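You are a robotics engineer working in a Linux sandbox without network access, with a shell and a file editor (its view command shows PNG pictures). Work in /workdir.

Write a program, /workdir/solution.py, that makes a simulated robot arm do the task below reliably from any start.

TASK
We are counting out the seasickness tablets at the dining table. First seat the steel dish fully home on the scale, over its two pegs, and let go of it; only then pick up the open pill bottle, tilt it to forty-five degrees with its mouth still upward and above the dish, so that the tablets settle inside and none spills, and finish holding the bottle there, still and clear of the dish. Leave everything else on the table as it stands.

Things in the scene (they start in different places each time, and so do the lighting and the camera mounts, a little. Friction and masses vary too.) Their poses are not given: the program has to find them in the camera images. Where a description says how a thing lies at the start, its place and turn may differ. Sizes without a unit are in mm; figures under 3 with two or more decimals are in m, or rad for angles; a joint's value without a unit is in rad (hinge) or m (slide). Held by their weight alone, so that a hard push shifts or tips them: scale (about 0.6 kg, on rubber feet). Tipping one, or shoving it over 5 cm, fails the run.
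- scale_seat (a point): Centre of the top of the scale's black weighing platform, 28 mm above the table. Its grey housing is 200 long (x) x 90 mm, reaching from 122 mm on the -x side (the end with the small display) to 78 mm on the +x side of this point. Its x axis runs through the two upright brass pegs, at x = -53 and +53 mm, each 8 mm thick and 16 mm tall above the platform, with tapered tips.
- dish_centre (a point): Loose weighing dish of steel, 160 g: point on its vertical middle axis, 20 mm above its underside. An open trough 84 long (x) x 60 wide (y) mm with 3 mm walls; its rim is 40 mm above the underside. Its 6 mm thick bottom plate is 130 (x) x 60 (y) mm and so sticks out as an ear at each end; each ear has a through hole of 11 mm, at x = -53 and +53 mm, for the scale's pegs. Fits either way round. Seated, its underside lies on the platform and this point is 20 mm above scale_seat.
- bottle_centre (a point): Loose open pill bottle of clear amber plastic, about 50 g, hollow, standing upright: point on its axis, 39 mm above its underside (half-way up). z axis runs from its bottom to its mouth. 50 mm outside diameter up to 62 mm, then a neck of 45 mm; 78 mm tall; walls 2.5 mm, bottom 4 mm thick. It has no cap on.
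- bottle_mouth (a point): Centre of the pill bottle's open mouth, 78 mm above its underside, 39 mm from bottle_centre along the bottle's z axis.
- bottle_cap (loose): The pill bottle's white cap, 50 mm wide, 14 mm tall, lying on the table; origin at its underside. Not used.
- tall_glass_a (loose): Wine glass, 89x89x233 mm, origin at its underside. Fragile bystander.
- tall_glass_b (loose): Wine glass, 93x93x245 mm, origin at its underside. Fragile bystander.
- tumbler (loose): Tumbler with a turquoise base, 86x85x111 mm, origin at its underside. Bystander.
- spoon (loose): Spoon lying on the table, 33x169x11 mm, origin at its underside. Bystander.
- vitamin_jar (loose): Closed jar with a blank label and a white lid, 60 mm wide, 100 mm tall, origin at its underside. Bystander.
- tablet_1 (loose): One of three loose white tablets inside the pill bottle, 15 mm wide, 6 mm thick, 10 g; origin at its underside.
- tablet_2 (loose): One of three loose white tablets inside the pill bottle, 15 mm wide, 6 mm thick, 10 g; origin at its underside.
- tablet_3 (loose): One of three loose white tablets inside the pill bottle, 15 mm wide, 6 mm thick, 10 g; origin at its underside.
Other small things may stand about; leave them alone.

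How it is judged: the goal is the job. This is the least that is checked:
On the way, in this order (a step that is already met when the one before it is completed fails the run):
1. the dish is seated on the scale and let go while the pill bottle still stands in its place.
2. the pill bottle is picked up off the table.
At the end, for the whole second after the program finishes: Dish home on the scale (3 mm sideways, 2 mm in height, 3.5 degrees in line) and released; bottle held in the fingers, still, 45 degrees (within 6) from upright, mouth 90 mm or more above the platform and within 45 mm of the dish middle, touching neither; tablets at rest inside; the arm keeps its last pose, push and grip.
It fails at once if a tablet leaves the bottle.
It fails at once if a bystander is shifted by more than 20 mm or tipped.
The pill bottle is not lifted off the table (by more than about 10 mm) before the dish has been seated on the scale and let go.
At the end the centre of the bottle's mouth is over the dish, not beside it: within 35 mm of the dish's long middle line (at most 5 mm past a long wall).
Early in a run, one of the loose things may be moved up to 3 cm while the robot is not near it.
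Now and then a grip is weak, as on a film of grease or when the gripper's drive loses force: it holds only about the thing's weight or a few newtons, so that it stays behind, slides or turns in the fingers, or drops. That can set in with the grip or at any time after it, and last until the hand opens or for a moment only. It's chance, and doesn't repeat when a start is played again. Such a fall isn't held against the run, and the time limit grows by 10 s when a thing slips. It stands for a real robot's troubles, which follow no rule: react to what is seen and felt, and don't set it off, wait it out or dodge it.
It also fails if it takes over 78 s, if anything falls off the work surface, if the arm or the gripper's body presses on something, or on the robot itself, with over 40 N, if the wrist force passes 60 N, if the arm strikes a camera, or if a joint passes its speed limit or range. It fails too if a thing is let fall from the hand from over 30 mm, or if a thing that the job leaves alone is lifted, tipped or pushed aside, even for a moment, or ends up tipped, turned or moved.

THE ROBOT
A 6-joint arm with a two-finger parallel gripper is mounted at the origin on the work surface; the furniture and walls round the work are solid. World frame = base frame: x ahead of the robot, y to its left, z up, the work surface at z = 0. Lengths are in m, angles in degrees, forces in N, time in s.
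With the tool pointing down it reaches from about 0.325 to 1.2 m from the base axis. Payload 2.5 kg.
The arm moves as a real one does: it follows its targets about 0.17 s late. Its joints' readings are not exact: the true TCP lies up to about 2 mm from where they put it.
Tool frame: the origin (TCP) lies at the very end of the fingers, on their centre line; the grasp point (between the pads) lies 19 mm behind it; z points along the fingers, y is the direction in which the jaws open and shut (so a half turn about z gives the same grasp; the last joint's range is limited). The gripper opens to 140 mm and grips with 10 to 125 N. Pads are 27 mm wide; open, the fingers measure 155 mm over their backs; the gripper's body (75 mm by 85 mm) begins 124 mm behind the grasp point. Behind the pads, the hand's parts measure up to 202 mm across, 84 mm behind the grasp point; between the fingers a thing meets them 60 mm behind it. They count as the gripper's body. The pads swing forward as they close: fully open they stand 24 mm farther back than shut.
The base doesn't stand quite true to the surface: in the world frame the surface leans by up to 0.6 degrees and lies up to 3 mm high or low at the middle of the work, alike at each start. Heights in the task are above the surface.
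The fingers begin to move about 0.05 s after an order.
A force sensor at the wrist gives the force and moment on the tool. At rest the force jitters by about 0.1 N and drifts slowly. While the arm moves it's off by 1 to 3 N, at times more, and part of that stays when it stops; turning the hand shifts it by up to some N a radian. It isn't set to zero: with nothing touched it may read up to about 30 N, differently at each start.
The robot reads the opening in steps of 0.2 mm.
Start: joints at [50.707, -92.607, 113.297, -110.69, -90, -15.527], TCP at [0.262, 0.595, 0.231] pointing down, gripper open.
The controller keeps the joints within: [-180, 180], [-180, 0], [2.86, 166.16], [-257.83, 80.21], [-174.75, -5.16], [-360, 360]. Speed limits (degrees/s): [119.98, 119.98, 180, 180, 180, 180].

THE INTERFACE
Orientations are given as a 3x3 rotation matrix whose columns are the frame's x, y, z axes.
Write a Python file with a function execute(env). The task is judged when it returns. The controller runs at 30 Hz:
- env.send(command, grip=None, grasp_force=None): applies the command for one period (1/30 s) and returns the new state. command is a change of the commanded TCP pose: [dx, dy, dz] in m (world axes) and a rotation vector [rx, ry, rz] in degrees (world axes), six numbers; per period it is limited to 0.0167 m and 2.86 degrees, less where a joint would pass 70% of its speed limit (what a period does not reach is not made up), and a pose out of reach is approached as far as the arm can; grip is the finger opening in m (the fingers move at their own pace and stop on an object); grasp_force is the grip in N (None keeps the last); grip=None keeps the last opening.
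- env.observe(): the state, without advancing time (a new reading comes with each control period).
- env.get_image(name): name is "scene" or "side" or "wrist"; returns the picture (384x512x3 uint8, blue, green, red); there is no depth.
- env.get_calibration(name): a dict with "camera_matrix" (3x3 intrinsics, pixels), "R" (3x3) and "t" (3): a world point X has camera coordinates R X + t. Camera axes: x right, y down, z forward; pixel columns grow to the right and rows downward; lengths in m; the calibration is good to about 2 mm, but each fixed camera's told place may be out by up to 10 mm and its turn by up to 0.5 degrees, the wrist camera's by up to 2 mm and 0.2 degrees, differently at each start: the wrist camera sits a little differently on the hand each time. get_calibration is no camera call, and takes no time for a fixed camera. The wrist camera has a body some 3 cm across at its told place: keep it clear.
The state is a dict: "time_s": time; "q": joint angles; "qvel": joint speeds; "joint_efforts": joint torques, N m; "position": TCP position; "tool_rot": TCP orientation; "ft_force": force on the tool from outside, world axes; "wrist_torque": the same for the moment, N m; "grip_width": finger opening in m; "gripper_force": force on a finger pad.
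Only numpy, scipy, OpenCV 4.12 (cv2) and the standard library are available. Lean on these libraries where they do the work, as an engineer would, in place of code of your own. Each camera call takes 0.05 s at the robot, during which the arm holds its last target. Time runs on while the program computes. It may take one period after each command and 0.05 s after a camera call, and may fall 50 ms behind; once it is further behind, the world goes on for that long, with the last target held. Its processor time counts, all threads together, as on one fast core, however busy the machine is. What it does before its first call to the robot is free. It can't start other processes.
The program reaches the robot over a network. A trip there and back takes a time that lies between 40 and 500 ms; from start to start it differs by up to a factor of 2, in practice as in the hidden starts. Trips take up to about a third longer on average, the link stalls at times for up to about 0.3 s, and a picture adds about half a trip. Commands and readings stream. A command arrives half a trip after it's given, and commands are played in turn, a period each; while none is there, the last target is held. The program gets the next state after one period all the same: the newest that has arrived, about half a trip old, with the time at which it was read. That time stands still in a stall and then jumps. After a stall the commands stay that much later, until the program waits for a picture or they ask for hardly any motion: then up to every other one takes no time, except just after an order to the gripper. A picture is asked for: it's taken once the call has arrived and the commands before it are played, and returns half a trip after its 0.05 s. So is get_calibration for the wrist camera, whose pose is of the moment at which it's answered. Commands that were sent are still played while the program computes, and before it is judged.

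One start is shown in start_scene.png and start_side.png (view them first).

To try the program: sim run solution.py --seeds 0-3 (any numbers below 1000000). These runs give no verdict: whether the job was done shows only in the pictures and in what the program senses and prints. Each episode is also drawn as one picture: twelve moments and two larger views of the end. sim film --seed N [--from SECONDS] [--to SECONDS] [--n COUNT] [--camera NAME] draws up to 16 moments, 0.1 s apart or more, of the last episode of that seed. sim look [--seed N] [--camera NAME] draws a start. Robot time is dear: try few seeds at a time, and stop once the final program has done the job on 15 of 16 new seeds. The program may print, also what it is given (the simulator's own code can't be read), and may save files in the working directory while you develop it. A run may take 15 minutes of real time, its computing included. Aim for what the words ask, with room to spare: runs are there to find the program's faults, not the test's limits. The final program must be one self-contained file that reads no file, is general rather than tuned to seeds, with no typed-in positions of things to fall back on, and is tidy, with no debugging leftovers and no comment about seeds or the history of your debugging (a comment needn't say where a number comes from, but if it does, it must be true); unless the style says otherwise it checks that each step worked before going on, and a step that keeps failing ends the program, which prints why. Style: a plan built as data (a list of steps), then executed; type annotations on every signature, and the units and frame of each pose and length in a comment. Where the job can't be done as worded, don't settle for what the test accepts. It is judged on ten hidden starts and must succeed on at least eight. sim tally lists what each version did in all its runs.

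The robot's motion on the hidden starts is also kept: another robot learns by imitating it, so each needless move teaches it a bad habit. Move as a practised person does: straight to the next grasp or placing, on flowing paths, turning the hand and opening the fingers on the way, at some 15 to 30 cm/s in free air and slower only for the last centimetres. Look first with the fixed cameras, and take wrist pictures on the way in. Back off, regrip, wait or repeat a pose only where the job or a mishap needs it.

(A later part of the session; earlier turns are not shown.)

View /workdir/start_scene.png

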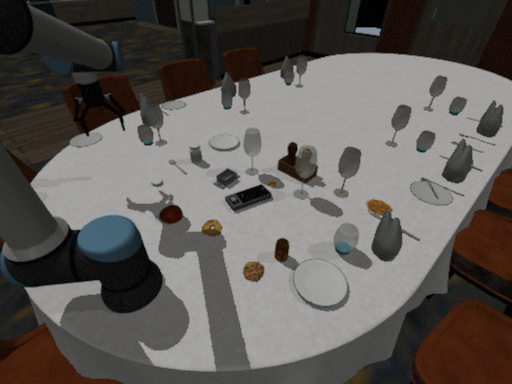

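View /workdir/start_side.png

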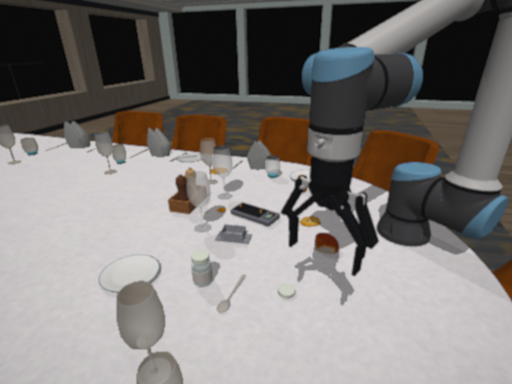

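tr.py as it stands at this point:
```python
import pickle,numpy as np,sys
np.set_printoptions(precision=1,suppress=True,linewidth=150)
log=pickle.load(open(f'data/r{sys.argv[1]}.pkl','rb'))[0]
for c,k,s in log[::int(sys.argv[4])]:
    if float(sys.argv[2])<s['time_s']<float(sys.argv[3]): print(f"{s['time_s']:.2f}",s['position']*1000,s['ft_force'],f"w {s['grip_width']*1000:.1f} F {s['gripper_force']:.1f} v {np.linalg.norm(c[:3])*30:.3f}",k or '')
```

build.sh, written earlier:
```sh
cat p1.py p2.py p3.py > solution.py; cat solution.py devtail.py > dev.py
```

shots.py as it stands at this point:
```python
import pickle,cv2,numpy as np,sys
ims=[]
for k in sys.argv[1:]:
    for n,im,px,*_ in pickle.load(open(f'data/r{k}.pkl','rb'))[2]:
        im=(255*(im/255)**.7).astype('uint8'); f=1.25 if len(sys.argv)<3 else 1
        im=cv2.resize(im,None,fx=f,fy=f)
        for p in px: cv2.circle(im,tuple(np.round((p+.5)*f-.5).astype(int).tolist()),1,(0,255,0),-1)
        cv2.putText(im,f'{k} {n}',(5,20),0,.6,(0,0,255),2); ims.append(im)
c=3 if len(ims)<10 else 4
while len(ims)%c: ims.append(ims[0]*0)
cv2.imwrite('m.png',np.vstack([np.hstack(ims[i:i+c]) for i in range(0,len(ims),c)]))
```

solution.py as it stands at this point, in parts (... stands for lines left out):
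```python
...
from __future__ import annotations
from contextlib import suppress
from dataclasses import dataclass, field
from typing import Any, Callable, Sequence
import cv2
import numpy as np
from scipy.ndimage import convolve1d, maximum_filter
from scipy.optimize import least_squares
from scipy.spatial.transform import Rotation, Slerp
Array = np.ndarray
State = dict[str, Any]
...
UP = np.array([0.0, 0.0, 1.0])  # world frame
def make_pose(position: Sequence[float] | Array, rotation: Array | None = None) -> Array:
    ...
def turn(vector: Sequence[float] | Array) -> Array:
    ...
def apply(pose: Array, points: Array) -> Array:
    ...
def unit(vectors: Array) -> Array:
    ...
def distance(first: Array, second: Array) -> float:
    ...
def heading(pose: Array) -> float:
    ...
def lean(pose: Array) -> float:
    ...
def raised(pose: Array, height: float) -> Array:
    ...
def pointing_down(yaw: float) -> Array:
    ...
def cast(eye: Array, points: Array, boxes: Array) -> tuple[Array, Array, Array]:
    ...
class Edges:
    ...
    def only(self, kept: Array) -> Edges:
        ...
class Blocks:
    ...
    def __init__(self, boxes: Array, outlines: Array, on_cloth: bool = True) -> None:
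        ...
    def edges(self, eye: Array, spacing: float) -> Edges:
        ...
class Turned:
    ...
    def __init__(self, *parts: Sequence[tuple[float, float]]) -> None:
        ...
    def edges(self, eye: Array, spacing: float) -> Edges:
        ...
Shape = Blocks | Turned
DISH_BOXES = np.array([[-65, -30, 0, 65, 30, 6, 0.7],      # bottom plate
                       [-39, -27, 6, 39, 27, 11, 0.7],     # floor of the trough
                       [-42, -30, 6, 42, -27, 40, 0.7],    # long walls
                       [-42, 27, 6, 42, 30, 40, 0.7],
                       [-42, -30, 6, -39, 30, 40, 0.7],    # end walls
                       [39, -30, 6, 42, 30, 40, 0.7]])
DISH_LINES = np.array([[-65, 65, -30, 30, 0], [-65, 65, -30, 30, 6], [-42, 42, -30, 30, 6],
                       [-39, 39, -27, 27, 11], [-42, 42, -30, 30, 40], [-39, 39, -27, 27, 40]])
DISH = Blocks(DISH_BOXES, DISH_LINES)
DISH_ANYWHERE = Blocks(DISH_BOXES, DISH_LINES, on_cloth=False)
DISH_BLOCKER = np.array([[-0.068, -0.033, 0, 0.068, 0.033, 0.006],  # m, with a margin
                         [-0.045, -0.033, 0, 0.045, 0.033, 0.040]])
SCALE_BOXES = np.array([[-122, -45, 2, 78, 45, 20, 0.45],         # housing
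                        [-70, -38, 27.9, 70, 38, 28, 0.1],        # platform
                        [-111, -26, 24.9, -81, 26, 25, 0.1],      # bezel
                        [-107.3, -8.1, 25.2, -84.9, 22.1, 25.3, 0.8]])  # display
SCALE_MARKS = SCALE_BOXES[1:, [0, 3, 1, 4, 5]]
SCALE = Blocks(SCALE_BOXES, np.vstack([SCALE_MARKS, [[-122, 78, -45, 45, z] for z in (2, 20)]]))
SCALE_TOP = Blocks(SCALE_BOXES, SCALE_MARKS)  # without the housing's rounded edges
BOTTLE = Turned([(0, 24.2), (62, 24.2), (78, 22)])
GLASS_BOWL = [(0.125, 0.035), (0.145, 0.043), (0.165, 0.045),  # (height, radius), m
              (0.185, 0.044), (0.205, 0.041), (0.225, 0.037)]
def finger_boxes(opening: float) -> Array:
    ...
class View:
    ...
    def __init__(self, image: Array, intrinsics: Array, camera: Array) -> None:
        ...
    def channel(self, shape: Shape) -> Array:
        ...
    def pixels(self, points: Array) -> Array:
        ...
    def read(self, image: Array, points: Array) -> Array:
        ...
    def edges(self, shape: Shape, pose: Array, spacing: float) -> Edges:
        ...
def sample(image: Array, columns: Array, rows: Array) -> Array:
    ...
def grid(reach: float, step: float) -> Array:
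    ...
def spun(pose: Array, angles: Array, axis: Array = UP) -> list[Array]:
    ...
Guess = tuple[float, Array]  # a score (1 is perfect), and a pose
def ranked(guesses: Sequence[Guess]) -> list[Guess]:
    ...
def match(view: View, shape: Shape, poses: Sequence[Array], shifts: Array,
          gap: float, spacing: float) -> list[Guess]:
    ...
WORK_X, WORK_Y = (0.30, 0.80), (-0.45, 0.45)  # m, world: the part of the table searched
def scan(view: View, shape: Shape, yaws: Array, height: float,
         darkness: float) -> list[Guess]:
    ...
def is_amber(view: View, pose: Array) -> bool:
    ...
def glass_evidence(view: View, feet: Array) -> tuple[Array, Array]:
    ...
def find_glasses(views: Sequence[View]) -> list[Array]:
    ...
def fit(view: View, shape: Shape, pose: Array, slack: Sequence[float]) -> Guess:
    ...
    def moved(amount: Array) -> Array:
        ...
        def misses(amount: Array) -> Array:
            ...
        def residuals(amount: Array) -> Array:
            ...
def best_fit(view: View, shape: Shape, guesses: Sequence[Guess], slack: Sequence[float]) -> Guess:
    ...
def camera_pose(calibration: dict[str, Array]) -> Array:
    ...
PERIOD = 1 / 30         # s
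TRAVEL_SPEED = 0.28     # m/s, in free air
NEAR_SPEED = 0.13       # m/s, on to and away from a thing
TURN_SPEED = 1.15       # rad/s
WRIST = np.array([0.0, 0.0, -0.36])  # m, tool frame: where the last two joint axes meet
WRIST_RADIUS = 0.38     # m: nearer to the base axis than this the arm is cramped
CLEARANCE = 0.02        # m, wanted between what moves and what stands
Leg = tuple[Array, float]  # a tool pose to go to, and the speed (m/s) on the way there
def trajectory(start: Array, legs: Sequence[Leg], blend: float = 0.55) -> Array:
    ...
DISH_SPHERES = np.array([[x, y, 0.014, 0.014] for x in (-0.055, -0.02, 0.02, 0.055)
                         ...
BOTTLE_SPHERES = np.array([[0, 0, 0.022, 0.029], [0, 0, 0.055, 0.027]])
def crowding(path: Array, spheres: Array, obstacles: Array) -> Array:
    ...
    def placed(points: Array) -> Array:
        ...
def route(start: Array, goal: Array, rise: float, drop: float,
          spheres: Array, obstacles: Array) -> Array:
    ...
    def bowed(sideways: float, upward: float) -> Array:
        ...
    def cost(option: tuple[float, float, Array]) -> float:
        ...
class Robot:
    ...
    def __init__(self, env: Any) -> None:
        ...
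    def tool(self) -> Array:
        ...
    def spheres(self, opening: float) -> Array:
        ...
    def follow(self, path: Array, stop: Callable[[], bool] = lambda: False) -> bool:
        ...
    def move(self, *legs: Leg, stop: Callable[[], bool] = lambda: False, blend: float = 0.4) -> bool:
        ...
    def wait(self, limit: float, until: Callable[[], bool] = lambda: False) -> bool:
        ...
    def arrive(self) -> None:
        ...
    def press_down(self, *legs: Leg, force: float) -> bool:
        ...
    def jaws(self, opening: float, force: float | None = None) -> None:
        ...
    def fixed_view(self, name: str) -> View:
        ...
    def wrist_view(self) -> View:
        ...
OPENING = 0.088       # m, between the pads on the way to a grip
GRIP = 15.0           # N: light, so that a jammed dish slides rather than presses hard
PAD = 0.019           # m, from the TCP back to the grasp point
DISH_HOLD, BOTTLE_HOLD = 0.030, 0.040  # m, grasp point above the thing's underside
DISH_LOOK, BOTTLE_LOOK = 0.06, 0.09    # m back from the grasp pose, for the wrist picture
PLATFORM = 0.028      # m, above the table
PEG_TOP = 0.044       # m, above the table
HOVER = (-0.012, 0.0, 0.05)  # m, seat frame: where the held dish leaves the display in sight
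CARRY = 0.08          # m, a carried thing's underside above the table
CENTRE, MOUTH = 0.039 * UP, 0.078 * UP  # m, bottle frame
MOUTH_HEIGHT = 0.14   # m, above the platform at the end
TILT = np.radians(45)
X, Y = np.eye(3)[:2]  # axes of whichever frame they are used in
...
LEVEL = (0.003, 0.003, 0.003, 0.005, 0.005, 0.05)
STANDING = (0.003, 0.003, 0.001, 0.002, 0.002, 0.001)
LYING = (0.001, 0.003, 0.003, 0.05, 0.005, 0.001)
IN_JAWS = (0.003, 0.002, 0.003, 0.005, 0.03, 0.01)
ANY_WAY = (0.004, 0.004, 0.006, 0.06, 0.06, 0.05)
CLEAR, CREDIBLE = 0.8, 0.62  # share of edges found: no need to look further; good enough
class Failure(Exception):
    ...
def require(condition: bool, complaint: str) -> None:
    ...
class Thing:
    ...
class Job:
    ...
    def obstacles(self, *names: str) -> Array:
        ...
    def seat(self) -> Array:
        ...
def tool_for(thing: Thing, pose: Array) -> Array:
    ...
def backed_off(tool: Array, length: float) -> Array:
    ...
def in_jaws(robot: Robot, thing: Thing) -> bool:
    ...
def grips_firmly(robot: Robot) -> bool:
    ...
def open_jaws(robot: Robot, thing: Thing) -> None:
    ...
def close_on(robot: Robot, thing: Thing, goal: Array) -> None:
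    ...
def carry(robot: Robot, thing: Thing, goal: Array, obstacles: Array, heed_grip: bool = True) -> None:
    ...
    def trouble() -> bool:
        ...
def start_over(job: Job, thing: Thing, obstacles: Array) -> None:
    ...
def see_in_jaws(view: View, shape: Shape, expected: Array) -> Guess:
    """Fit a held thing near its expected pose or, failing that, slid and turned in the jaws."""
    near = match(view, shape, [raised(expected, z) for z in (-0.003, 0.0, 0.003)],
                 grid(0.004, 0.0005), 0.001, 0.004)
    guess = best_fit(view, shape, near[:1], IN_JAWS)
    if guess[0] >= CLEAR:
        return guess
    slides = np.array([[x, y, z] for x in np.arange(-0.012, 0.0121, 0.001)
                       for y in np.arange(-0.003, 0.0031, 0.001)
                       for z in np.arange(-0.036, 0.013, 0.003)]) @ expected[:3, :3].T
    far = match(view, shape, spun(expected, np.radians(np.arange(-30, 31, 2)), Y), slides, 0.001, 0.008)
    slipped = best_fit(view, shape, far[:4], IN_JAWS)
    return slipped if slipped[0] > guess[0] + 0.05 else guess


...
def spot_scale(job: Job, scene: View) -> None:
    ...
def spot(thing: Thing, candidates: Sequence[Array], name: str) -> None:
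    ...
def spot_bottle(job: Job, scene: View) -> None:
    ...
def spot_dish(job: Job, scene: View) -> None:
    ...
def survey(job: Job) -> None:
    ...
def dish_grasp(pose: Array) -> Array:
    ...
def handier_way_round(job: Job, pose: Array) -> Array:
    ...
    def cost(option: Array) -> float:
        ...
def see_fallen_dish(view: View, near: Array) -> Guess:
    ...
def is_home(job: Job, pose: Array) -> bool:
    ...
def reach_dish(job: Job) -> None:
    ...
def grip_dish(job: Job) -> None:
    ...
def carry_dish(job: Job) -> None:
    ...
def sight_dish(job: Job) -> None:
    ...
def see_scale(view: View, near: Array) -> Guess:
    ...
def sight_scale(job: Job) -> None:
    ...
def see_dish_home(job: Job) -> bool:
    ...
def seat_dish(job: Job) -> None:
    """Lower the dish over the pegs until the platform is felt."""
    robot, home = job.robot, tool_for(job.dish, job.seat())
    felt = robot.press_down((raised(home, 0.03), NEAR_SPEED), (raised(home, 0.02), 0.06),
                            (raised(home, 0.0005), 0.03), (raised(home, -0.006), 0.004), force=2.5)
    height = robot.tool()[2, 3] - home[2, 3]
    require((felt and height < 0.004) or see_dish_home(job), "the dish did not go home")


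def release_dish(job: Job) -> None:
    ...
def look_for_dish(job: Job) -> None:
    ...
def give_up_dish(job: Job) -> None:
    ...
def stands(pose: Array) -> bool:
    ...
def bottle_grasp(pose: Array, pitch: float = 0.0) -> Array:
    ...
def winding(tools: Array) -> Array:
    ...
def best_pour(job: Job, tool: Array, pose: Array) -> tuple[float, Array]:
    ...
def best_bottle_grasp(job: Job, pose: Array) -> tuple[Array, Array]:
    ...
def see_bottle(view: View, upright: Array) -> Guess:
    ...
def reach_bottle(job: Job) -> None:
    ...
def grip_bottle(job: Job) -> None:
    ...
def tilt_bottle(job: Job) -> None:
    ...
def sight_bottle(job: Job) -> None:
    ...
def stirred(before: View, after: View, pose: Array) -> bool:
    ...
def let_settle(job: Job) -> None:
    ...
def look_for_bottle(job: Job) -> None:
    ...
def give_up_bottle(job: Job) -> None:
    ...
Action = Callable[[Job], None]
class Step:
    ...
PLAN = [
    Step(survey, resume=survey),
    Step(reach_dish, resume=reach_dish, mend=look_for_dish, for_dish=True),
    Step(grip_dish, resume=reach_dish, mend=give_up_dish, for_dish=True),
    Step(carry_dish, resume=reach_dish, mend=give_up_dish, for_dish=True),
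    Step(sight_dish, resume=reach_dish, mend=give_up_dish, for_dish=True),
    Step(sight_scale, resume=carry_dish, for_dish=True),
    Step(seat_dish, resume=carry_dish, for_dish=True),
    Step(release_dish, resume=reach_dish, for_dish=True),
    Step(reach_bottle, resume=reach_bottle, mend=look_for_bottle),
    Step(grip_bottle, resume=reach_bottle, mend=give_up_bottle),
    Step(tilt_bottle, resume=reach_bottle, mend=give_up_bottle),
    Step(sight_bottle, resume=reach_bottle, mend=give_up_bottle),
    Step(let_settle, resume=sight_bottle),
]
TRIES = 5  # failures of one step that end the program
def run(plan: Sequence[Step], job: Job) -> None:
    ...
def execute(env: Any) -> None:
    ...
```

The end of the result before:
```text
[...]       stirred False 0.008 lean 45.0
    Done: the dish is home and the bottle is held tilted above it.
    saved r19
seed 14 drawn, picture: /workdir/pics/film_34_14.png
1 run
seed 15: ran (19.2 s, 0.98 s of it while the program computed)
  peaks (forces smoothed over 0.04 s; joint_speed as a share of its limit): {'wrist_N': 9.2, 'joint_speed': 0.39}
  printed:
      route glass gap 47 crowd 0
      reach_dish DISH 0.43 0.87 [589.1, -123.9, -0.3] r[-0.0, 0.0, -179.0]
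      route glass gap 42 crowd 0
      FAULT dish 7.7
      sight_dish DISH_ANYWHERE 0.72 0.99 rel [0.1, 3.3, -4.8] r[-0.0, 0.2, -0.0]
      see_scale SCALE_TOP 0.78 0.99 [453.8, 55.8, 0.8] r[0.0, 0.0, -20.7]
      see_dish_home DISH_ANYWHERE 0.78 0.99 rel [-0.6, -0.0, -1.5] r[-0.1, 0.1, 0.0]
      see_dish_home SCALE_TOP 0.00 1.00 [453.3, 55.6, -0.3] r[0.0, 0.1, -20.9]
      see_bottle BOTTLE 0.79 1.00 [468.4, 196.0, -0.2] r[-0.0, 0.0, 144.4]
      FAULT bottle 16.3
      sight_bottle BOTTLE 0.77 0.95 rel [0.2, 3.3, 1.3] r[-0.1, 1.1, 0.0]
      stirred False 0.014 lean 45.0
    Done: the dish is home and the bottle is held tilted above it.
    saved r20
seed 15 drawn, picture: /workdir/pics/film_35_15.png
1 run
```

```bash
cd /workdir; python3 - <<'E'
import pickle,numpy as np
for k in (19,):
    log=pickle.load(open(f'data/r{k}.pkl','rb'))[0]
    F=np.array([s['ft_force'] for c,_,s in log]); d=np.linalg.norm(F-np.median(F,0),axis=1); i=d.argmax()
    for c,kk,s in log[i-22:i+8]: print(k,round(s['time_s'],2),(s['position']*1000).round(1),(s['ft_force']-np.median(F,0)).round(1),round(s['grip_width']*1000,1),round(s['gripper_force'],1),round(c[2]*30,3),kk)
E
cat p1.py | sed -n 1,400p | awk 'length>100' ; awk 'length>100' p2.py p3.py; python3 -m pyflakes solution.py
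```

```text
19 13.54 [534.9 242.9  60.6] [-0.1 -0.1 -1.2] 59.3 15.2 -0.03 {}
19 13.57 [534.8 242.8  59.6] [ 0.5 -0.2 -1.9] 59.3 18.6 -0.03 {}
19 13.61 [534.6 242.7  58. ] [ 0.4 -0.2 -1.5] 59.3 18.5 -0.03 {}
19 13.64 [534.5 242.7  56.8] [ 0.1  0.2 -1.1] 59.3 18.5 -0.03 {}
19 13.68 [534.5 242.7  55.8] [ 0.2 -0.2 -1.4] 59.3 18.5 -0.03 {}
19 13.7 [534.5 242.6  55. ] [ 0.1 -0.4 -1.5] 59.3 18.5 -0.03 {}
19 13.74 [534.5 242.6  53.7] [ 0.  -0.5 -1.7] 59.3 18.6 -0.03 {}
19 13.78 [534.5 242.6  52.7] [-0.2 -0.2 -1.4] 59.3 18.6 -0.03 {}
19 13.81 [534.4 242.6  51.7] [ 0.2 -0.1 -1.6] 59.3 18.6 -0.03 {}
19 13.84 [534.4 242.6  50.7] [ 0.3 -0.5 -1.5] 59.3 18.6 -0.029 {}
19 13.88 [534.4 242.6  49.7] [-0.3 -0.6 -1.4] 59.3 18.6 -0.027 {}
19 13.91 [534.5 242.6  48.7] [ 0.6 -0.1 -1.3] 59.3 18.6 -0.024 {}
19 13.94 [534.4 242.6  47.7] [ 0.2  0.1 -1.2] 59.3 18.6 -0.021 {}
19 13.97 [534.4 242.6  46.7] [ 0.3 -0.  -1.5] 59.3 18.6 -0.016 {}
19 14.0 [534.4 242.6  46. ] [ 0.3  0.  -1.5] 59.3 18.6 -0.012 {}
19 14.04 [534.4 242.6  44.8] [ 0.3  0.2 -1.8] 59.3 18.6 -0.009 {}
19 14.07 [534.4 242.6  44. ] [ 0.3  0.2 -1.5] 59.3 18.6 -0.006 {}
19 14.11 [534.4 242.6  43.1] [0.7 0.4 3.2] 59.3 19.0 -0.005 {}
19 14.13 [534.6 242.6  42.8] [-3.9 -0.7 17.9] 59.3 20.2 0.024 {}
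19 14.18 [535.3 242.7  42.6] [-5.  -1.  25.4] 59.3 20.8 0.047 {}
19 14.21 [535.7 242.8  42.5] [-5.3 -1.  28.4] 59.3 21.1 0.024 {}
19 14.23 [535.9 242.8  42.4] [-7.3 -1.4 31.7] 59.3 21.3 0.0 {'grip': 0.088, 'grasp_force': None}
19 14.28 [536.1 242.8  42.4] [-8.6 -1.4 31.8] 59.3 21.4 0.0 {}
19 14.31 [535.9 242.8  42.5] [-2.5 -0.4 18.7] 59.3 20.4 0.0 {}
19 14.34 [535.8 242.8  42.7] [ 0.   0.1 -0.1] 61.6 0.0 0.0 {}
19 14.38 [535.1 242.7  42.5] [-0.1  0.  -0.2] 69.2 0.0 0.0 {}
19 14.4 [534.8 242.7  42.5] [-0.1 -0.  -0. ] 75.3 0.0 0.0 {}
19 14.44 [534.6 242.6  42.6] [-0.1  0.1  0.3] 85.6 0.0 0.0 {}
19 14.74 [534.5 242.6  43.1] [0.  0.  0.1] 87.9 0.0 0.001 {}
19 14.78 [534.6 242.6  43.1] [ 0. -0.  0.] 87.9 0.0 0.003 {}
            seen &= cast(apply(inverse, self.eye), apply(inverse @ pose, edges.points), boxes)[0] > 1
            found.append(match(view, shape, spun(pose, nudges), grid(0.008, 0.002), 0.004, 0.007)[0])
    smooth = convolve1d(np.c_[positions, quaternions], window / window.sum(), axis=0, mode="nearest")
    def move(self, *legs: Leg, stop: Callable[[], bool] = lambda: False, blend: float = 0.4) -> bool:
            rows += [[*apply(self.scale, x * X)[:2], 0.055, 0.0, 0.04] for x in (-0.08, -0.02, 0.04)]
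def carry(robot: Robot, thing: Thing, goal: Array, obstacles: Array, heed_grip: bool = True) -> None:
    far = match(view, shape, spun(expected, np.radians(np.arange(-30, 31, 2)), Y), slides, 0.001, 0.008)
    fresh = [pose for pose in candidates if all(distance(pose, miss) > 0.03 for miss in thing.misses)]
        costs = 0.3 * swing + np.abs(pitches) + 40 * crowding(tools, spheres, obstacles) + winding(tools)
    return min(shortlist, key=lambda option: option[0] + best_pour(job, option[2], option[1])[0])[1:]
    lying = best_fit(view, BOTTLE, match(view, BOTTLE, poses, grid(0.12, 0.003), 0.002, 0.006)[:6], LYING)
```

```bash
cd /workdir; python3 tr.py 19 12.6 13.7 1 | awk '{print}' | head -40; python3 - <<'E'
s=open('solution.py').read()
def rep(a,b):
    global s
    assert s.count(a)==1,(s.count(a),a)
    s=s.replace(a,b)
rep("(raised(home, 0.0005), 0.03), (raised(home, -0.006), 0.004), force=2.5)","(raised(home, 0.0015), 0.03), (raised(home, -0.006), 0.005), force=2.5)")
rep("grid(0.004, 0.0005), 0.001, 0.004)","grid(0.005, 0.0005), 0.001, 0.004)")
rep("np.arange(-0.003, 0.0031, 0.001)","np.arange(-0.004, 0.0041, 0.001)")
rep("            seen &= cast(apply(inverse, self.eye), apply(inverse @ pose, edges.points), boxes)[0] > 1","            reach, _, _ = cast(apply(inverse, self.eye), apply(inverse @ pose, edges.points), boxes)\n            seen &= reach > 1")
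rep("            found.append(match(view, shape, spun(pose, nudges), grid(0.008, 0.002), 0.004, 0.007)[0])","            found += match(view, shape, spun(pose, nudges), grid(0.008, 0.002), 0.004, 0.007)[:1]")
rep('    smooth = convolve1d(np.c_[positions, quaternions], window / window.sum(), axis=0, mode="nearest")','    smooth = convolve1d(np.c_[positions, quaternions], window / window.sum(),\n                        axis=0, mode="nearest")')
rep("lambda: False, blend: float = 0.4) -> bool:","lambda: False,\n             blend: float = 0.4) -> bool:")
rep("0.055, 0.0, 0.04] for x in","0.055, 0.0, 0.04]\n                     for x in")
rep("obstacles: Array, heed_grip: bool","obstacles: Array,\n          heed_grip: bool")
rep("    far = match(view, shape, spun(expected, np.radians(np.arange(-30, 31, 2)), Y), slides, 0.001, 0.008)","    pitched = spun(expected, np.radians(np.arange(-30, 31, 2)), Y)\n    far = match(view, shape, pitched, slides, 0.001, 0.008)")
rep("for pose in candidates if all(","for pose in candidates\n             if all(")
rep("        costs = 0.3 * swing + np.abs(pitches) + 40 * crowding(tools, spheres, obstacles) + winding(tools)","        cramp = crowding(tools, spheres, obstacles)\n        costs = 0.3 * swing + np.abs(pitches) + 40 * cramp + winding(tools)")
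rep('''    return min(shortlist, key=lambda option: option[0] + best_pour(job, option[2], option[1])[0])[1:]
''','''    totals = [cost + best_pour(job, tool, turned)[0] for cost, turned, tool in shortlist]
    return shortlist[int(np.argmin(totals))][1:]
''')
rep("    lying = best_fit(view, BOTTLE, match(view, BOTTLE, poses, grid(0.12, 0.003), 0.002, 0.006)[:6], LYING)","    guesses = match(view, BOTTLE, poses, grid(0.12, 0.003), 0.002, 0.006)\n    lying = best_fit(view, BOTTLE, guesses[:6], LYING)")
open('solution.py','w').write(s)
E
echo 'cat solution.py devtail.py > dev.py' > build.sh; cat solution.py
```

```text
12.74 [557.2 258.7  88.9] [ 5.1  4.  -3.7] w 59.3 F 16.0 v 0.001 
12.77 [557.3 258.7  88.9] [ 5.1  3.9 -3.6] w 59.3 F 16.0 v 0.007 
12.81 [557.3 258.7  88.9] [ 5.1  3.9 -3.7] w 59.3 F 16.0 v 0.018 
12.84 [557.3 258.7  88.9] [ 5.1  4.  -3.8] w 59.3 F 16.0 v 0.034 
12.88 [557.2 258.7  88.9] [ 5.3  4.  -3.7] w 59.3 F 16.0 v 0.054 
12.91 [557.2 258.6  88.8] [ 5.2  4.1 -3.6] w 59.3 F 16.0 v 0.076 
12.93 [557.2 258.5  88.7] [ 5.2  4.1 -3.6] w 59.3 F 16.0 v 0.096 
12.97 [556.8 258.3  88.5] [ 5.3  4.5 -3.4] w 59.3 F 16.0 v 0.112 
13.01 [556.3 257.9  88.1] [ 5.3  4.9 -3.6] w 59.3 F 16.0 v 0.121 
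13.04 [555.5 257.4  87.4] [ 5.4  4.9 -3.8] w 59.3 F 16.0 v 0.122 
13.07 [554.4 256.5  86.5] [ 5.7  4.9 -3.7] w 59.3 F 16.0 v 0.114 
13.10 [553.2 255.7  85.4] [ 5.6  4.9 -3.2] w 59.3 F 16.0 v 0.103 
13.14 [551.  254.1  83.6] [ 6.   4.8 -2.8] w 59.3 F 16.0 v 0.089 
13.18 [548.9 252.6  81.8] [ 5.5  5.  -2.8] w 59.3 F 16.0 v 0.076 
13.20 [547.2 251.5  80.4] [ 5.3  4.6 -3.3] w 59.3 F 16.0 v 0.066 
13.23 [545.  250.   78.3] [ 5.6  4.4 -3.6] w 59.3 F 16.0 v 0.058 
13.28 [542.4 248.1  75.6] [ 4.9  3.8 -4. ] w 59.3 F 16.0 v 0.052 
13.31 [540.5 246.8  73.5] [ 4.6  3.  -3.9] w 59.3 F 16.0 v 0.047 
13.34 [538.9 245.7  71.4] [ 4.6  2.8 -4.2] w 59.3 F 16.0 v 0.042 
13.38 [537.6 244.8  69.3] [ 4.5  4.  -4.5] w 59.3 F 16.0 v 0.037 
13.41 [536.7 244.2  67.4] [ 4.3  3.5 -4.2] w 59.3 F 16.0 v 0.034 
13.43 [536.2 243.8  65.9] [ 4.7  2.9 -3.8] w 59.3 F 16.0 v 0.031 
13.47 [535.6 243.4  64.1] [ 5.   3.1 -4.1] w 59.3 F 16.0 v 0.030 
13.51 [535.1 243.1  62.1] [ 4.2  4.  -3.2] w 59.3 F 16.0 v 0.030 
13.54 [534.9 242.9  60.6] [ 5.   3.9 -3.5] w 59.3 F 15.2 v 0.030 
13.57 [534.8 242.8  59.6] [ 5.6  3.8 -4.3] w 59.3 F 18.6 v 0.030 
13.61 [534.6 242.7  58. ] [ 5.5  3.8 -3.8] w 59.3 F 18.5 v 0.030 
13.64 [534.5 242.7  56.8] [ 5.2  4.2 -3.5] w 59.3 F 18.5 v 0.030 
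13.68 [534.5 242.7  55.8] [ 5.3  3.8 -3.8] w 59.3 F 18.5 v 0.030 
"""Seat the weighing dish on the scale, then hold the pill bottle tilted over it.

Conventions: lengths are in m, angles in rad, forces in N and times in s, unless
a comment says otherwise. A pose is a 4x4 matrix that maps a thing's own frame to
the world (robot base) frame, unless a comment names another frame. Each thing's
own frame has z up and its origin on its underside, below its middle (for the
scale: below the middle of its platform).
"""
from __future__ import annotations

from contextlib import suppress
from dataclasses import dataclass, field
from typing import Any, Callable, Sequence

import cv2
import numpy as np
from scipy.ndimage import convolve1d, maximum_filter
from scipy.optimize import least_squares
from scipy.spatial.transform import Rotation, Slerp

Array = np.ndarray
State = dict[str, Any]

# ------------------------------------------------------------------ geometry

UP = np.array([0.0, 0.0, 1.0])  # world frame


def make_pose(position: Sequence[float] | Array, rotation: Array | None = None) -> Array:
    """Pose from a position (m) and a 3x3 rotation, both in the parent frame."""
    pose = np.eye(4)
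    pose[:3, 3] = position
    if rotation is not None:
        pose[:3, :3] = rotation
    return pose


def turn(vector: Sequence[float] | Array) -> Array:
    """3x3 rotation from a rotation vector (rad)."""
    return cv2.Rodrigues(np.asarray(vector, float))[0]


def apply(pose: Array, points: Array) -> Array:
    """Points (m) of the pose's own frame, given in its parent frame."""
    return points @ pose[:3, :3].T + pose[:3, 3]


def unit(vectors: Array) -> Array:
    return vectors / (np.linalg.norm(vectors, axis=-1, keepdims=True) + 1e-12)


def distance(first: Array, second: Array) -> float:
    """Level distance (m) between two poses."""
    return float(np.linalg.norm(first[:2, 3] - second[:2, 3]))


def heading(pose: Array) -> float:
    """Direction (rad) of the pose's x axis about world z."""
    return float(np.arctan2(pose[1, 0], pose[0, 0]))


def lean(pose: Array) -> float:
    """Angle (rad) between the pose's z axis and world z."""
    return float(np.arccos(np.clip(pose[2, 2], -1.0, 1.0)))


def raised(pose: Array, height: float) -> Array:
    """The pose moved by height (m) along world z."""
    return make_pose(height * UP) @ pose


def pointing_down(yaw: float) -> Array:
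    """3x3 tool rotation with the fingers down and tool x at yaw (rad) about world z."""
    return turn(yaw * UP) @ np.diag([1.0, -1.0, -1.0])


def cast(eye: Array, points: Array, boxes: Array) -> tuple[Array, Array, Array]:
    """Cast rays from eye through points at boxes (rows: low corner, high corner).

    All are in m, in one frame. Gives for each ray how far it gets (1 is as far as
    its point, inf a miss), which box it meets, and the axis of the face it meets.
    """
    slope = 1.0 / (points - eye + 1e-12)[:, None, :]
    low, high = (boxes[:, :3] - eye) * slope, (boxes[:, 3:6] - eye) * slope
    entry = np.minimum(low, high)
    near, far = entry.max(axis=2), np.maximum(low, high).min(axis=2)
    near[(near > far) | (far < 0)] = np.inf
    rays, box = np.arange(len(points)), near.argmin(axis=1)
    return near[rays, box], box, entry[rays, box].argmax(axis=1)


# -------------------------------------------------------------------- shapes

@dataclass
class Edges:
    """Samples along the edges that a shape shows to an eye, in the shape's frame."""
    points: Array  # m
    along: Array   # unit vectors along the edge
    across: Array  # unit vectors, square to the line of sight, to the brighter side
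    sure: Array    # whether it is known which side is the brighter

    def only(self, kept: Array) -> Edges:
        return Edges(self.points[kept], self.along[kept], self.across[kept], self.sure[kept])


class Blocks:
    """A shape made of boxes, with the edges that are worth looking for."""

    def __init__(self, boxes: Array, outlines: Array, on_cloth: bool = True) -> None:
        # boxes: low corner and high corner (mm), then brightness (the cloth is 1).
        # outlines: level rectangles as x0, x1, y0, y1, z (mm). Both in the own frame.
        # on_cloth: whether what lies behind the shape is known to be brighter than it.
        self.boxes, self.shades, self.on_cloth = boxes[:, :6] / 1000, boxes[:, 6], on_cloth
        corners = np.array([[[a, c, z], [b, c, z], [b, d, z], [a, d, z]]
                            for a, b, c, d, z in outlines / 1000])
        self.starts = corners.reshape(-1, 3)
        self.spans = np.roll(corners, -1, axis=1).reshape(-1, 3) - self.starts

    def edges(self, eye: Array, spacing: float) -> Edges:
        """Visible edges, sampled every spacing (m), for an eye (m, own frame)."""
        counts = np.ceil(np.linalg.norm(self.spans, axis=1) / spacing).astype(int)
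        side = np.repeat(np.arange(len(counts)), counts)
        share = (np.arange(len(side)) - (np.cumsum(counts) - counts)[side] + 0.5) / counts[side]
        points = self.starts[side] + share[:, None] * self.spans[side]
        along = unit(self.spans)[side]
        across = unit(np.cross(along, points - eye))
        both_sides = np.vstack([points + 1e-4 * across, points - 1e-4 * across])
        reach, box, face = cast(eye, both_sides, self.boxes)
        shade = self.shades[box] * np.where(face == 2, 1.0, 0.5)
        shade[np.isinf(reach)] = 1.0
        step = np.sign(np.subtract(*shade.reshape(2, -1)))
        seen = (step != 0) & (reach.reshape(2, -1).min(axis=0) > 0.995)
        sure = np.isfinite(reach).reshape(2, -1).all(axis=0) | self.on_cloth
        return Edges(points, along, across * step[:, None], sure).only(seen)


class Turned:
    """A shape of convex parts that are round about z, and darker than their ground."""

    def __init__(self, *parts: Sequence[tuple[float, float]]) -> None:
        # Each part is a list of (height, radius), in mm in the own frame.
        angle = np.linspace(0, 2 * np.pi, 36, endpoint=False)
        self.parts = [np.vstack([np.c_[r * np.cos(angle), r * np.sin(angle), np.full(36, z)]
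                                 for z, r in part]) / 1000 for part in parts]

    def edges(self, eye: Array, spacing: float) -> Edges:
        """Each part's outline, sampled every spacing (m), for an eye (m, own frame)."""
        sight = unit(-eye)
        right = unit(np.cross(sight, [0.6, 0.8, 0.0]))
        points, along, across = [], [], []
        for part in self.parts:
            rays = (part - eye) / ((part - eye) @ sight)[:, None]
            flat = np.c_[rays @ right, rays @ np.cross(sight, right)].astype(np.float32)
            hull = cv2.convexHull(flat, returnPoints=False).ravel()
            hull = np.append(hull, hull[0])
            steps = np.linalg.norm(np.diff(flat[hull], axis=0), axis=1) * np.linalg.norm(eye)
            run = np.r_[0.0, np.cumsum(steps)]
            at = np.arange(spacing / 2, run[-1], spacing)
            side = np.searchsorted(run, at) - 1
            spans = np.diff(part[hull], axis=0)[side]
            samples = part[hull[side]] + ((at - run[side]) / steps[side])[:, None] * spans
            normal = unit(np.cross(spans, samples - eye))
            outward = np.sign(np.sum(normal * (samples - part.mean(axis=0)), axis=1))
            points.append(samples)
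            along.append(unit(spans))
            across.append(normal * outward[:, None])
        return Edges(np.vstack(points), np.vstack(along), np.vstack(across),
                     np.ones(sum(map(len, points)), bool))


Shape = Blocks | Turned

DISH_BOXES = np.array([[-65, -30, 0, 65, 30, 6, 0.7],      # bottom plate
                       [-39, -27, 6, 39, 27, 11, 0.7],     # floor of the trough
                       [-42, -30, 6, 42, -27, 40, 0.7],    # long walls
                       [-42, 27, 6, 42, 30, 40, 0.7],
                       [-42, -30, 6, -39, 30, 40, 0.7],    # end walls
                       [39, -30, 6, 42, 30, 40, 0.7]])
DISH_LINES = np.array([[-65, 65, -30, 30, 0], [-65, 65, -30, 30, 6], [-42, 42, -30, 30, 6],
                       [-39, 39, -27, 27, 11], [-42, 42, -30, 30, 40], [-39, 39, -27, 27, 40]])
DISH = Blocks(DISH_BOXES, DISH_LINES)
DISH_ANYWHERE = Blocks(DISH_BOXES, DISH_LINES, on_cloth=False)
DISH_BLOCKER = np.array([[-0.068, -0.033, 0, 0.068, 0.033, 0.006],  # m, with a margin
                         [-0.045, -0.033, 0, 0.045, 0.033, 0.040]])
SCALE_BOXES = np.array([[-122, -45, 2, 78, 45, 20, 0.45],         # housing
                        [-70, -38, 27.9, 70, 38, 28, 0.1],        # platform
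                        [-111, -26, 24.9, -81, 26, 25, 0.1],      # bezel
                        [-107.3, -8.1, 25.2, -84.9, 22.1, 25.3, 0.8]])  # display
SCALE_MARKS = SCALE_BOXES[1:, [0, 3, 1, 4, 5]]
SCALE = Blocks(SCALE_BOXES, np.vstack([SCALE_MARKS, [[-122, 78, -45, 45, z] for z in (2, 20)]]))
SCALE_TOP = Blocks(SCALE_BOXES, SCALE_MARKS)  # without the housing's rounded edges
BOTTLE = Turned([(0, 24.2), (62, 24.2), (78, 22)])
GLASS_BOWL = [(0.125, 0.035), (0.145, 0.043), (0.165, 0.045),  # (height, radius), m
              (0.185, 0.044), (0.205, 0.041), (0.225, 0.037)]


def finger_boxes(opening: float) -> Array:
    """Boxes (m, tool frame) round the pads and links at a jaw opening (m)."""
    half = opening / 2
    left = np.array([[-0.014, half + 0.002, -0.07, 0.014, half + 0.011, 0.0],
                     [-0.018, half + 0.006, -0.11, 0.018, half + 0.045, -0.06],
                     [-0.018, half / 2 + 0.014, -0.15, 0.018, 0.09, -0.11]])
    return np.vstack([left, left[:, [0, 4, 2, 3, 1, 5]] * [1, -1, 1, 1, -1, 1]])


# -------------------------------------------------------------------- vision

class View:
    """One picture, with its camera and the things known to block its sight."""

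    def __init__(self, image: Array, intrinsics: Array, camera: Array) -> None:
        # camera: the camera's pose in the world; intrinsics in pixels.
        self.eye = camera[:3, 3]
        self.projection = intrinsics @ np.linalg.inv(camera)[:3]
        self.blockers: list[tuple[Array, Array]] = []  # (pose, boxes in its frame)
        self.colour = image.astype(np.float32)
        self.grey = cv2.cvtColor(self.colour, cv2.COLOR_BGR2GRAY) + 15
        blue, _, red = cv2.split(cv2.GaussianBlur(self.colour, (0, 0), 0.6))
        warmth = np.clip((red - blue) / (red + blue + 20), 0.0, 0.3)
        self.not_amber = 100 * np.exp(-3 * warmth)  # amber things are dark in this

    def channel(self, shape: Shape) -> Array:
        """The picture in which the shape stands out best."""
        return self.not_amber if shape is BOTTLE else self.grey

    def pixels(self, points: Array) -> Array:
        """Pixel (column, row) of world points (m)."""
        scaled = apply(self.projection, points)
        return scaled[..., :2] / scaled[..., 2:]

    def read(self, image: Array, points: Array) -> Array:
        """The image's values at a 2D array of world points (m)."""
        return sample(image, *np.moveaxis(self.pixels(points), -1, 0))

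    def edges(self, shape: Shape, pose: Array, spacing: float) -> Edges:
        """The shape's edges that no blocker hides, sampled every spacing (m)."""
        edges = shape.edges(apply(np.linalg.inv(pose), self.eye), spacing)
        seen = np.ones(len(edges.points), bool)
        for frame, boxes in self.blockers:
            inverse = np.linalg.inv(frame)
            reach, _, _ = cast(apply(inverse, self.eye), apply(inverse @ pose, edges.points), boxes)
            seen &= reach > 1
        return edges.only(seen)


def sample(image: Array, columns: Array, rows: Array) -> Array:
    return cv2.remap(image, columns.astype(np.float32, copy=False),
                     rows.astype(np.float32, copy=False), cv2.INTER_LINEAR,
                     borderMode=cv2.BORDER_REPLICATE)


def grid(reach: float, step: float) -> Array:
    """Level shifts (m) on a square grid, up to reach (m) each way."""
    line = np.arange(-round(reach / step), round(reach / step) + 1) * step
    return np.array([[x, y, 0.0] for x in line for y in line])


def spun(pose: Array, angles: Array, axis: Array = UP) -> list[Array]:
    """The pose turned by each angle (rad) about an axis of its own frame."""
    return [pose @ make_pose(np.zeros(3), turn(angle * axis)) for angle in angles]


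Guess = tuple[float, Array]  # a score (1 is perfect), and a pose


def ranked(guesses: Sequence[Guess]) -> list[Guess]:
    return sorted(guesses, key=lambda guess: -guess[0])


def match(view: View, shape: Shape, poses: Sequence[Array], shifts: Array,
          gap: float, spacing: float) -> list[Guess]:
    """Each pose moved by the shift (m, world) that suits it best, best first.

    The score is the contrast between probes gap (m) to either side of the edges,
    which are sampled every spacing (m).
    """
    image = np.log(view.channel(shape))
    moves = (shifts @ view.projection[:, :3].T).astype(np.float32)
    guesses = [(0.0, poses[0])]
    for pose in poses:
        edges = view.edges(shape, pose, spacing)
        if len(edges.points) < 8:
            continue
< truncated lines 313-817 >
...rray) -> float:
        cramp = crowding(dish_grasp(option)[None], job.robot.spheres(OPENING), job.obstacles())
        return 50 * float(cramp[0]) - float(option[:3, 0] @ job.seat()[:3, 0])

    return min(spun(pose, np.array([0.0, np.pi])), key=cost)


def see_fallen_dish(view: View, near: Array) -> Guess:
    """Fit a dish that may lie any way round near a pose, on the table or askew on the scale."""
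    poses = [pose for height in (0.0, 0.018, 0.036) for pose in
             spun(raised(near, height - near[2, 3]), np.radians(np.arange(-90, 90, 5)))]
    tilts = np.radians([-24, -16, -8, 0, 8, 16, 24])
    guesses = []
    for _, level in match(view, DISH_ANYWHERE, poses, grid(0.075, 0.003), 0.002, 0.014)[:3]:
        askew = [raised(pose, height) for rolled in spun(level, tilts, X)
                 for pose in spun(rolled, tilts[1:-1], Y) for height in (-0.008, 0.0, 0.008)]
        guesses += match(view, DISH_ANYWHERE, askew, grid(0.016, 0.002), 0.0015, 0.01)[:3]
    return best_fit(view, DISH_ANYWHERE, guesses, ANY_WAY)


def is_home(job: Job, pose: Array) -> bool:
    """Whether a dish at this pose lies on the platform with both pegs through its ears."""
    error = np.linalg.inv(job.seat()) @ pose
    return bool(np.linalg.norm(error[:2, 3]) < 0.003 and abs(error[2, 3]) < 0.005
                and abs(error[1, 0]) < np.radians(3) and lean(error) < np.radians(3))


def reach_dish(job: Job) -> None:
    """Go to just above the dish, and place it exactly with the wrist camera."""
    robot, dish = job.robot, job.dish
    expected = handier_way_round(job, dish.pose)
    goal = backed_off(dish_grasp(expected), DISH_LOOK)
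    climb = goal[2, 3] - robot.target[2, 3]
    robot.jaws(OPENING)
    robot.follow(route(robot.target, goal, max(0.0, climb), float(np.clip(-climb, 0.0, 0.045)),
                       robot.spheres(OPENING), job.obstacles("bottle", "scale")))
    view = robot.wrist_view()
    near = match(view, DISH, spun(expected, np.radians(np.arange(-18, 19, 3))),
                 grid(0.046, 0.002), 0.0016, 0.01)
    support, pose = best_fit(view, DISH, near[:1], LEVEL)
    if support < CLEAR:
        fallen = see_fallen_dish(view, expected)
        if fallen[0] > support + 0.05:
            support, pose = fallen[0], handier_way_round(job, fallen[1])
    require(support > CREDIBLE, "the dish is not seen there")
    dish.pose = pose
    job.seated = is_home(job, pose)


def grip_dish(job: Job) -> None:
    close_on(job.robot, job.dish, dish_grasp(job.dish.pose))


def carry_dish(job: Job) -> None:
    carry(job.robot, job.dish, job.seat() @ make_pose(HOVER), job.obstacles("bottle", "scale"))


def sight_dish(job: Job) -> None:
    """See how the dish sits in the jaws."""
    job.view = job.robot.wrist_view()
    tool = job.robot.tool()
    require(in_jaws(job.robot, job.dish), "the dish has left the jaws")
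    support, pose = see_in_jaws(job.view, DISH_ANYWHERE, tool @ job.dish.held)
    require(support > CREDIBLE, "the dish is not seen in the jaws")
    job.dish.held = np.linalg.inv(tool) @ pose
    job.view.blockers.append((pose, DISH_BLOCKER))


def see_scale(view: View, near: Array) -> Guess:
    """Fit the scale, which may have been nudged from the pose near, and is partly hidden."""
    starts = [near @ make_pose(x * X) for x in (-0.04, -0.02, 0.0, 0.02, 0.04)]
    shifts = np.array([[x, y, 0.0] for x in np.arange(-0.01, 0.0101, 0.002)
                       for y in np.arange(-0.05, 0.0501, 0.002)]) @ near[:3, :3].T
    yaws = np.radians(np.arange(-12, 13, 2))
    guesses = ranked([match(view, SCALE, spun(start, yaws), shifts, 0.0016, 0.007)[0]
                      for start in starts])
    return best_fit(view, SCALE_TOP, guesses[:2], LEVEL)


def sight_scale(job: Job) -> None:
    """Place the scale in the same picture as the dish, so that the camera's errors cancel."""
    support, pose = see_scale(job.view, job.scale)
    lengthways = abs((np.linalg.inv(job.scale) @ pose)[0, 3])
    if support > CREDIBLE:
        job.scale = pose
    else:
        spot_scale(job, job.robot.fixed_view("scene"))
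    require(support > CLEAR and lengthways < 0.03, "too little of the scale's display is in sight")


def see_dish_home(job: Job) -> bool:
    """Look at the dish and the scale together. Gives whether the dish is home."""
    view = job.robot.wrist_view()
    support, pose = see_in_jaws(view, DISH_ANYWHERE, job.seat())
    view.blockers.append((pose, DISH_BLOCKER))
    scale = best_fit(view, SCALE_TOP, [(0.0, job.scale)], LEVEL)
    if scale[0] > CREDIBLE:
        job.scale = scale[1]
    return support > CREDIBLE and is_home(job, pose)


def seat_dish(job: Job) -> None:
    """Lower the dish over the pegs until the platform is felt."""
    robot, home = job.robot, tool_for(job.dish, job.seat())
    felt = robot.press_down((raised(home, 0.03), NEAR_SPEED), (raised(home, 0.02), 0.06),
                            (raised(home, 0.0015), 0.03), (raised(home, -0.006), 0.005), force=2.5)
    height = robot.tool()[2, 3] - home[2, 3]
    require((felt and height < 0.004) or see_dish_home(job), "the dish did not go home")


def release_dish(job: Job) -> None:
    """Let go, and see that the dish lies home."""
    open_jaws(job.robot, job.dish)
    job.seated = see_dish_home(job)
    job.dish.pose = job.seat()
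    require(job.seated, "the dish does not lie home")


def look_for_dish(job: Job) -> None:
    job.dish.misses.append(job.dish.pose)
    spot_dish(job, job.robot.fixed_view("scene"))


def give_up_dish(job: Job) -> None:
    start_over(job, job.dish, job.obstacles("bottle", "scale"))


# ---------------------------------------------------------------- the bottle

def stands(pose: Array) -> bool:
    return lean(pose) < TILT


def bottle_grasp(pose: Array, pitch: float = 0.0) -> Array:
    """The tool pose that grips a standing or lying bottle at this pose from above, across
    its y axis, with the hand leaning by pitch (rad) about that axis."""
    along = np.cross(pose[:3, 1], UP)
    rotation = pointing_down(float(np.arctan2(along[1], along[0]))) @ turn(pitch * Y)
    pads = apply(pose, BOTTLE_HOLD * UP) if stands(pose) else apply(pose, 0.8 * CENTRE) + 0.005 * UP
    return backed_off(make_pose(pads, rotation), -PAD)


def winding(tools: Array) -> Array:
    """A cost for tool poses with the camera turned away from the base, as the last joint
    then nears the end of its range."""
    return 5 * (np.sum(unit(tools[:, :2, 0]) * unit(tools[:, :2, 3]), axis=1) - 0.25).clip(0)


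def best_pour(job: Job, tool: Array, pose: Array) -> tuple[float, Array]:
    """Cost and pose of the easiest final pose for a bottle at pose, gripped by the tool pose.

    A standing bottle is leant across the jaws: it then rests on a pad, and its weight
    does not turn it in the grip.
    """
    if stands(pose):
        tips = [turn(side * TILT * pose[:3, 0]) for side in (-1, 1)]
    else:
        tips = [turn((lean(pose) - TILT) * unit(np.cross(pose[:3, 2], UP)))]
    swings = np.radians(np.arange(-120, 121, 15))
    rotations = [turn(swing * UP) @ tip @ pose[:3, :3] for tip in tips for swing in swings]
    mouth = job.seat()[:3, 3] + MOUTH_HEIGHT * UP
    pours = np.array([make_pose(mouth - rotation @ MOUTH, rotation) for rotation in rotations])
    tools = pours @ np.linalg.inv(pose) @ tool
    travel = np.linalg.norm(tools[:, :3, :3] @ WRIST + tools[:, :3, 3] - apply(tool, WRIST), axis=1)
    cramp = crowding(tools, job.robot.spheres(job.bottle.width) + [0, 0, 0, 0.02], job.obstacles())
    costs = 0.35 * np.tile(np.abs(swings), len(tips)) + travel + 40 * cramp + winding(tools)
    return float(costs.min()), pours[costs.argmin()]


def best_bottle_grasp(job: Job, pose: Array) -> tuple[Array, Array]:
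    """The bottle's pose turned about its own axis to suit the handiest grasp, and that
    grasp's tool pose. The hand turns or leans to keep off its neighbours."""
    robot = job.robot
    spheres, obstacles = robot.spheres(OPENING) + [0, 0, 0, 0.005], job.obstacles("scale", "dish")
    pitches = np.radians([0, 8, -8, 16, -16, 24, -24])
    spins = np.radians(np.arange(0, 360, 15) if stands(pose) else [0, 180])
    options = []
    for turned in spun(pose, spins):
        swing = np.arccos(np.clip(bottle_grasp(turned)[:3, 0] @ robot.target[:3, 0], -1, 1))
        tools = np.array([bottle_grasp(turned, pitch) for pitch in pitches])
        cramp = crowding(tools, spheres, obstacles)
        costs = 0.3 * swing + np.abs(pitches) + 40 * cramp + winding(tools)
        options.append((costs.min(), turned, tools[costs.argmin()]))
    shortlist = sorted(options, key=lambda option: option[0])[:9]
    totals = [cost + best_pour(job, tool, turned)[0] for cost, turned, tool in shortlist]
    return shortlist[int(np.argmin(totals))][1:]


def see_bottle(view: View, upright: Array) -> Guess:
    """Fit a bottle that stands near the pose upright or, failing that, has toppled there."""
    guesses = match(view, BOTTLE, [upright], grid(0.08, 0.002), 0.002, 0.004)
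    standing = best_fit(view, BOTTLE, guesses[:1], STANDING)
    if standing[0] >= CLEAR:
        return standing
    on_side = make_pose(0.025 * UP, turn(np.pi / 2 * Y)) @ make_pose(-CENTRE)
    poses = [level @ on_side for level in spun(upright, np.radians(np.arange(0, 360, 8)))]
    guesses = match(view, BOTTLE, poses, grid(0.12, 0.003), 0.002, 0.006)
    lying = best_fit(view, BOTTLE, guesses[:6], LYING)
    return lying if lying[0] > standing[0] + 0.1 else standing


def reach_bottle(job: Job) -> None:
    """Go to just above the bottle, and place it exactly with the wrist camera.
    One that turns out to have toppled is looked at again from right above it."""
    robot, bottle = job.robot, job.bottle
    if stands(bottle.pose):
        bottle.pose = make_pose(bottle.pose[:3, 3], turn(heading(robot.target) * UP))
    for _ in range(2):
        expected, tool = best_bottle_grasp(job, bottle.pose)
        goal = backed_off(tool, BOTTLE_LOOK)
        robot.follow(route(robot.target, goal, max(0.0, goal[2, 3] - robot.target[2, 3]), 0.0,
                           robot.spheres(OPENING), job.obstacles()))
        upright = make_pose([*apply(expected, CENTRE)[:2], 0.0], turn(heading(goal) * UP))
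        support, pose = see_bottle(robot.wrist_view(), upright)
        require(support > CREDIBLE, "the bottle is not seen there")
        bottle.pose = pose
        if stands(pose):
            return


def grip_bottle(job: Job) -> None:
    job.bottle.pose, tool = best_bottle_grasp(job, job.bottle.pose)
    close_on(job.robot, job.bottle, tool)


def tilt_bottle(job: Job) -> None:
    _, job.pour = best_pour(job, job.robot.target, job.bottle.pose)
    carry(job.robot, job.bottle, job.pour, job.obstacles("scale", "dish"))


def sight_bottle(job: Job) -> None:
    """See that the bottle is held as meant. If it has shifted in the jaws, make up for it once."""
    robot, bottle, goal = job.robot, job.bottle, job.pour
    for last_try in (False, True):
        job.view = robot.wrist_view()
        require(in_jaws(robot, bottle) and grips_firmly(robot), "the grip gave way")
        support, pose = see_in_jaws(job.view, BOTTLE, robot.tool() @ bottle.held)
        require(support > CREDIBLE, "the bottle is not seen in the jaws")
        if (np.linalg.norm(apply(pose, MOUTH) - apply(goal, MOUTH)) < 0.01
                and abs(lean(pose) - TILT) < np.radians(2.5)):
            return
        bottle.held = np.linalg.inv(robot.tool()) @ pose
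        require(not last_try, "the bottle keeps slipping")
        robot.move((tool_for(bottle, goal), NEAR_SPEED))


def stirred(before: View, after: View, pose: Array) -> bool:
    """Whether anything moved, between two pictures, within the outline of a bottle at pose."""
    outline = after.pixels(apply(pose, BOTTLE.parts[0])).astype(np.int32)
    inside = cv2.fillConvexPoly(np.zeros(after.grey.shape, np.uint8), cv2.convexHull(outline), 1)
    change = cv2.GaussianBlur(np.log(after.grey / before.grey), (0, 0), 1.5)[inside > 0]
    return bool(np.count_nonzero(np.abs(change - np.median(change)) > 0.07) > 10)


def let_settle(job: Job) -> None:
    """Hold still, and see that the bottle and its tablets have come to rest."""
    robot = job.robot
    robot.wait(0.5)
    view = robot.wrist_view()
    require(in_jaws(robot, job.bottle) and grips_firmly(robot), "the grip gave way")
    require(not stirred(job.view, view, job.pour), "the bottle or its tablets are still moving")


def look_for_bottle(job: Job) -> None:
    job.bottle.misses.append(job.bottle.pose)
    spot_bottle(job, job.robot.fixed_view("scene"))


def give_up_bottle(job: Job) -> None:
    start_over(job, job.bottle, job.obstacles("scale", "dish"))


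# ------------------------------------------------------------------ the plan

Action = Callable[[Job], None]


@dataclass(frozen=True)
class Step:
    act: Action                 # raises Failure if it did not work
    resume: Action              # after a failure, the plan goes on from this step ...
    mend: Action | None = None  # ... once this has been done
    for_dish: bool = False      # left out once the dish lies home


PLAN = [
    Step(survey, resume=survey),
    Step(reach_dish, resume=reach_dish, mend=look_for_dish, for_dish=True),
    Step(grip_dish, resume=reach_dish, mend=give_up_dish, for_dish=True),
    Step(carry_dish, resume=reach_dish, mend=give_up_dish, for_dish=True),
    Step(sight_dish, resume=reach_dish, mend=give_up_dish, for_dish=True),
    Step(sight_scale, resume=carry_dish, for_dish=True),
    Step(seat_dish, resume=carry_dish, for_dish=True),
    Step(release_dish, resume=reach_dish, for_dish=True),
    Step(reach_bottle, resume=reach_bottle, mend=look_for_bottle),
    Step(grip_bottle, resume=reach_bottle, mend=give_up_bottle),
    Step(tilt_bottle, resume=reach_bottle, mend=give_up_bottle),
    Step(sight_bottle, resume=reach_bottle, mend=give_up_bottle),
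    Step(let_settle, resume=sight_bottle),
]
TRIES = 5  # failures of one step that end the program


def run(plan: Sequence[Step], job: Job) -> None:
    """Carry out the plan. Raises Failure if a step keeps failing or cannot be mended."""
    order = [step.act for step in plan]
    failures = [0] * len(plan)
    index = 0
    while index < len(plan):
        step = plan[index]
        try:
            if not (step.for_dish and job.seated):
                step.act(job)
            index += 1
        except Failure as failure:
            failures[index] += 1
            print(f"{job.robot.state['time_s']:.1f} s, {step.act.__name__}: {failure}")
            require(failures[index] < TRIES, f"{step.act.__name__} keeps failing: {failure}")
            if step.mend:
                step.mend(job)
            index = order.index(step.resume)


def execute(env: Any) -> None:
    try:
        run(PLAN, Job(Robot(env)))
        print("Done: the dish is home and the bottle is held tilted above it.")
    except Failure as failure:
        print(f"Stopped: {failure}.")
```

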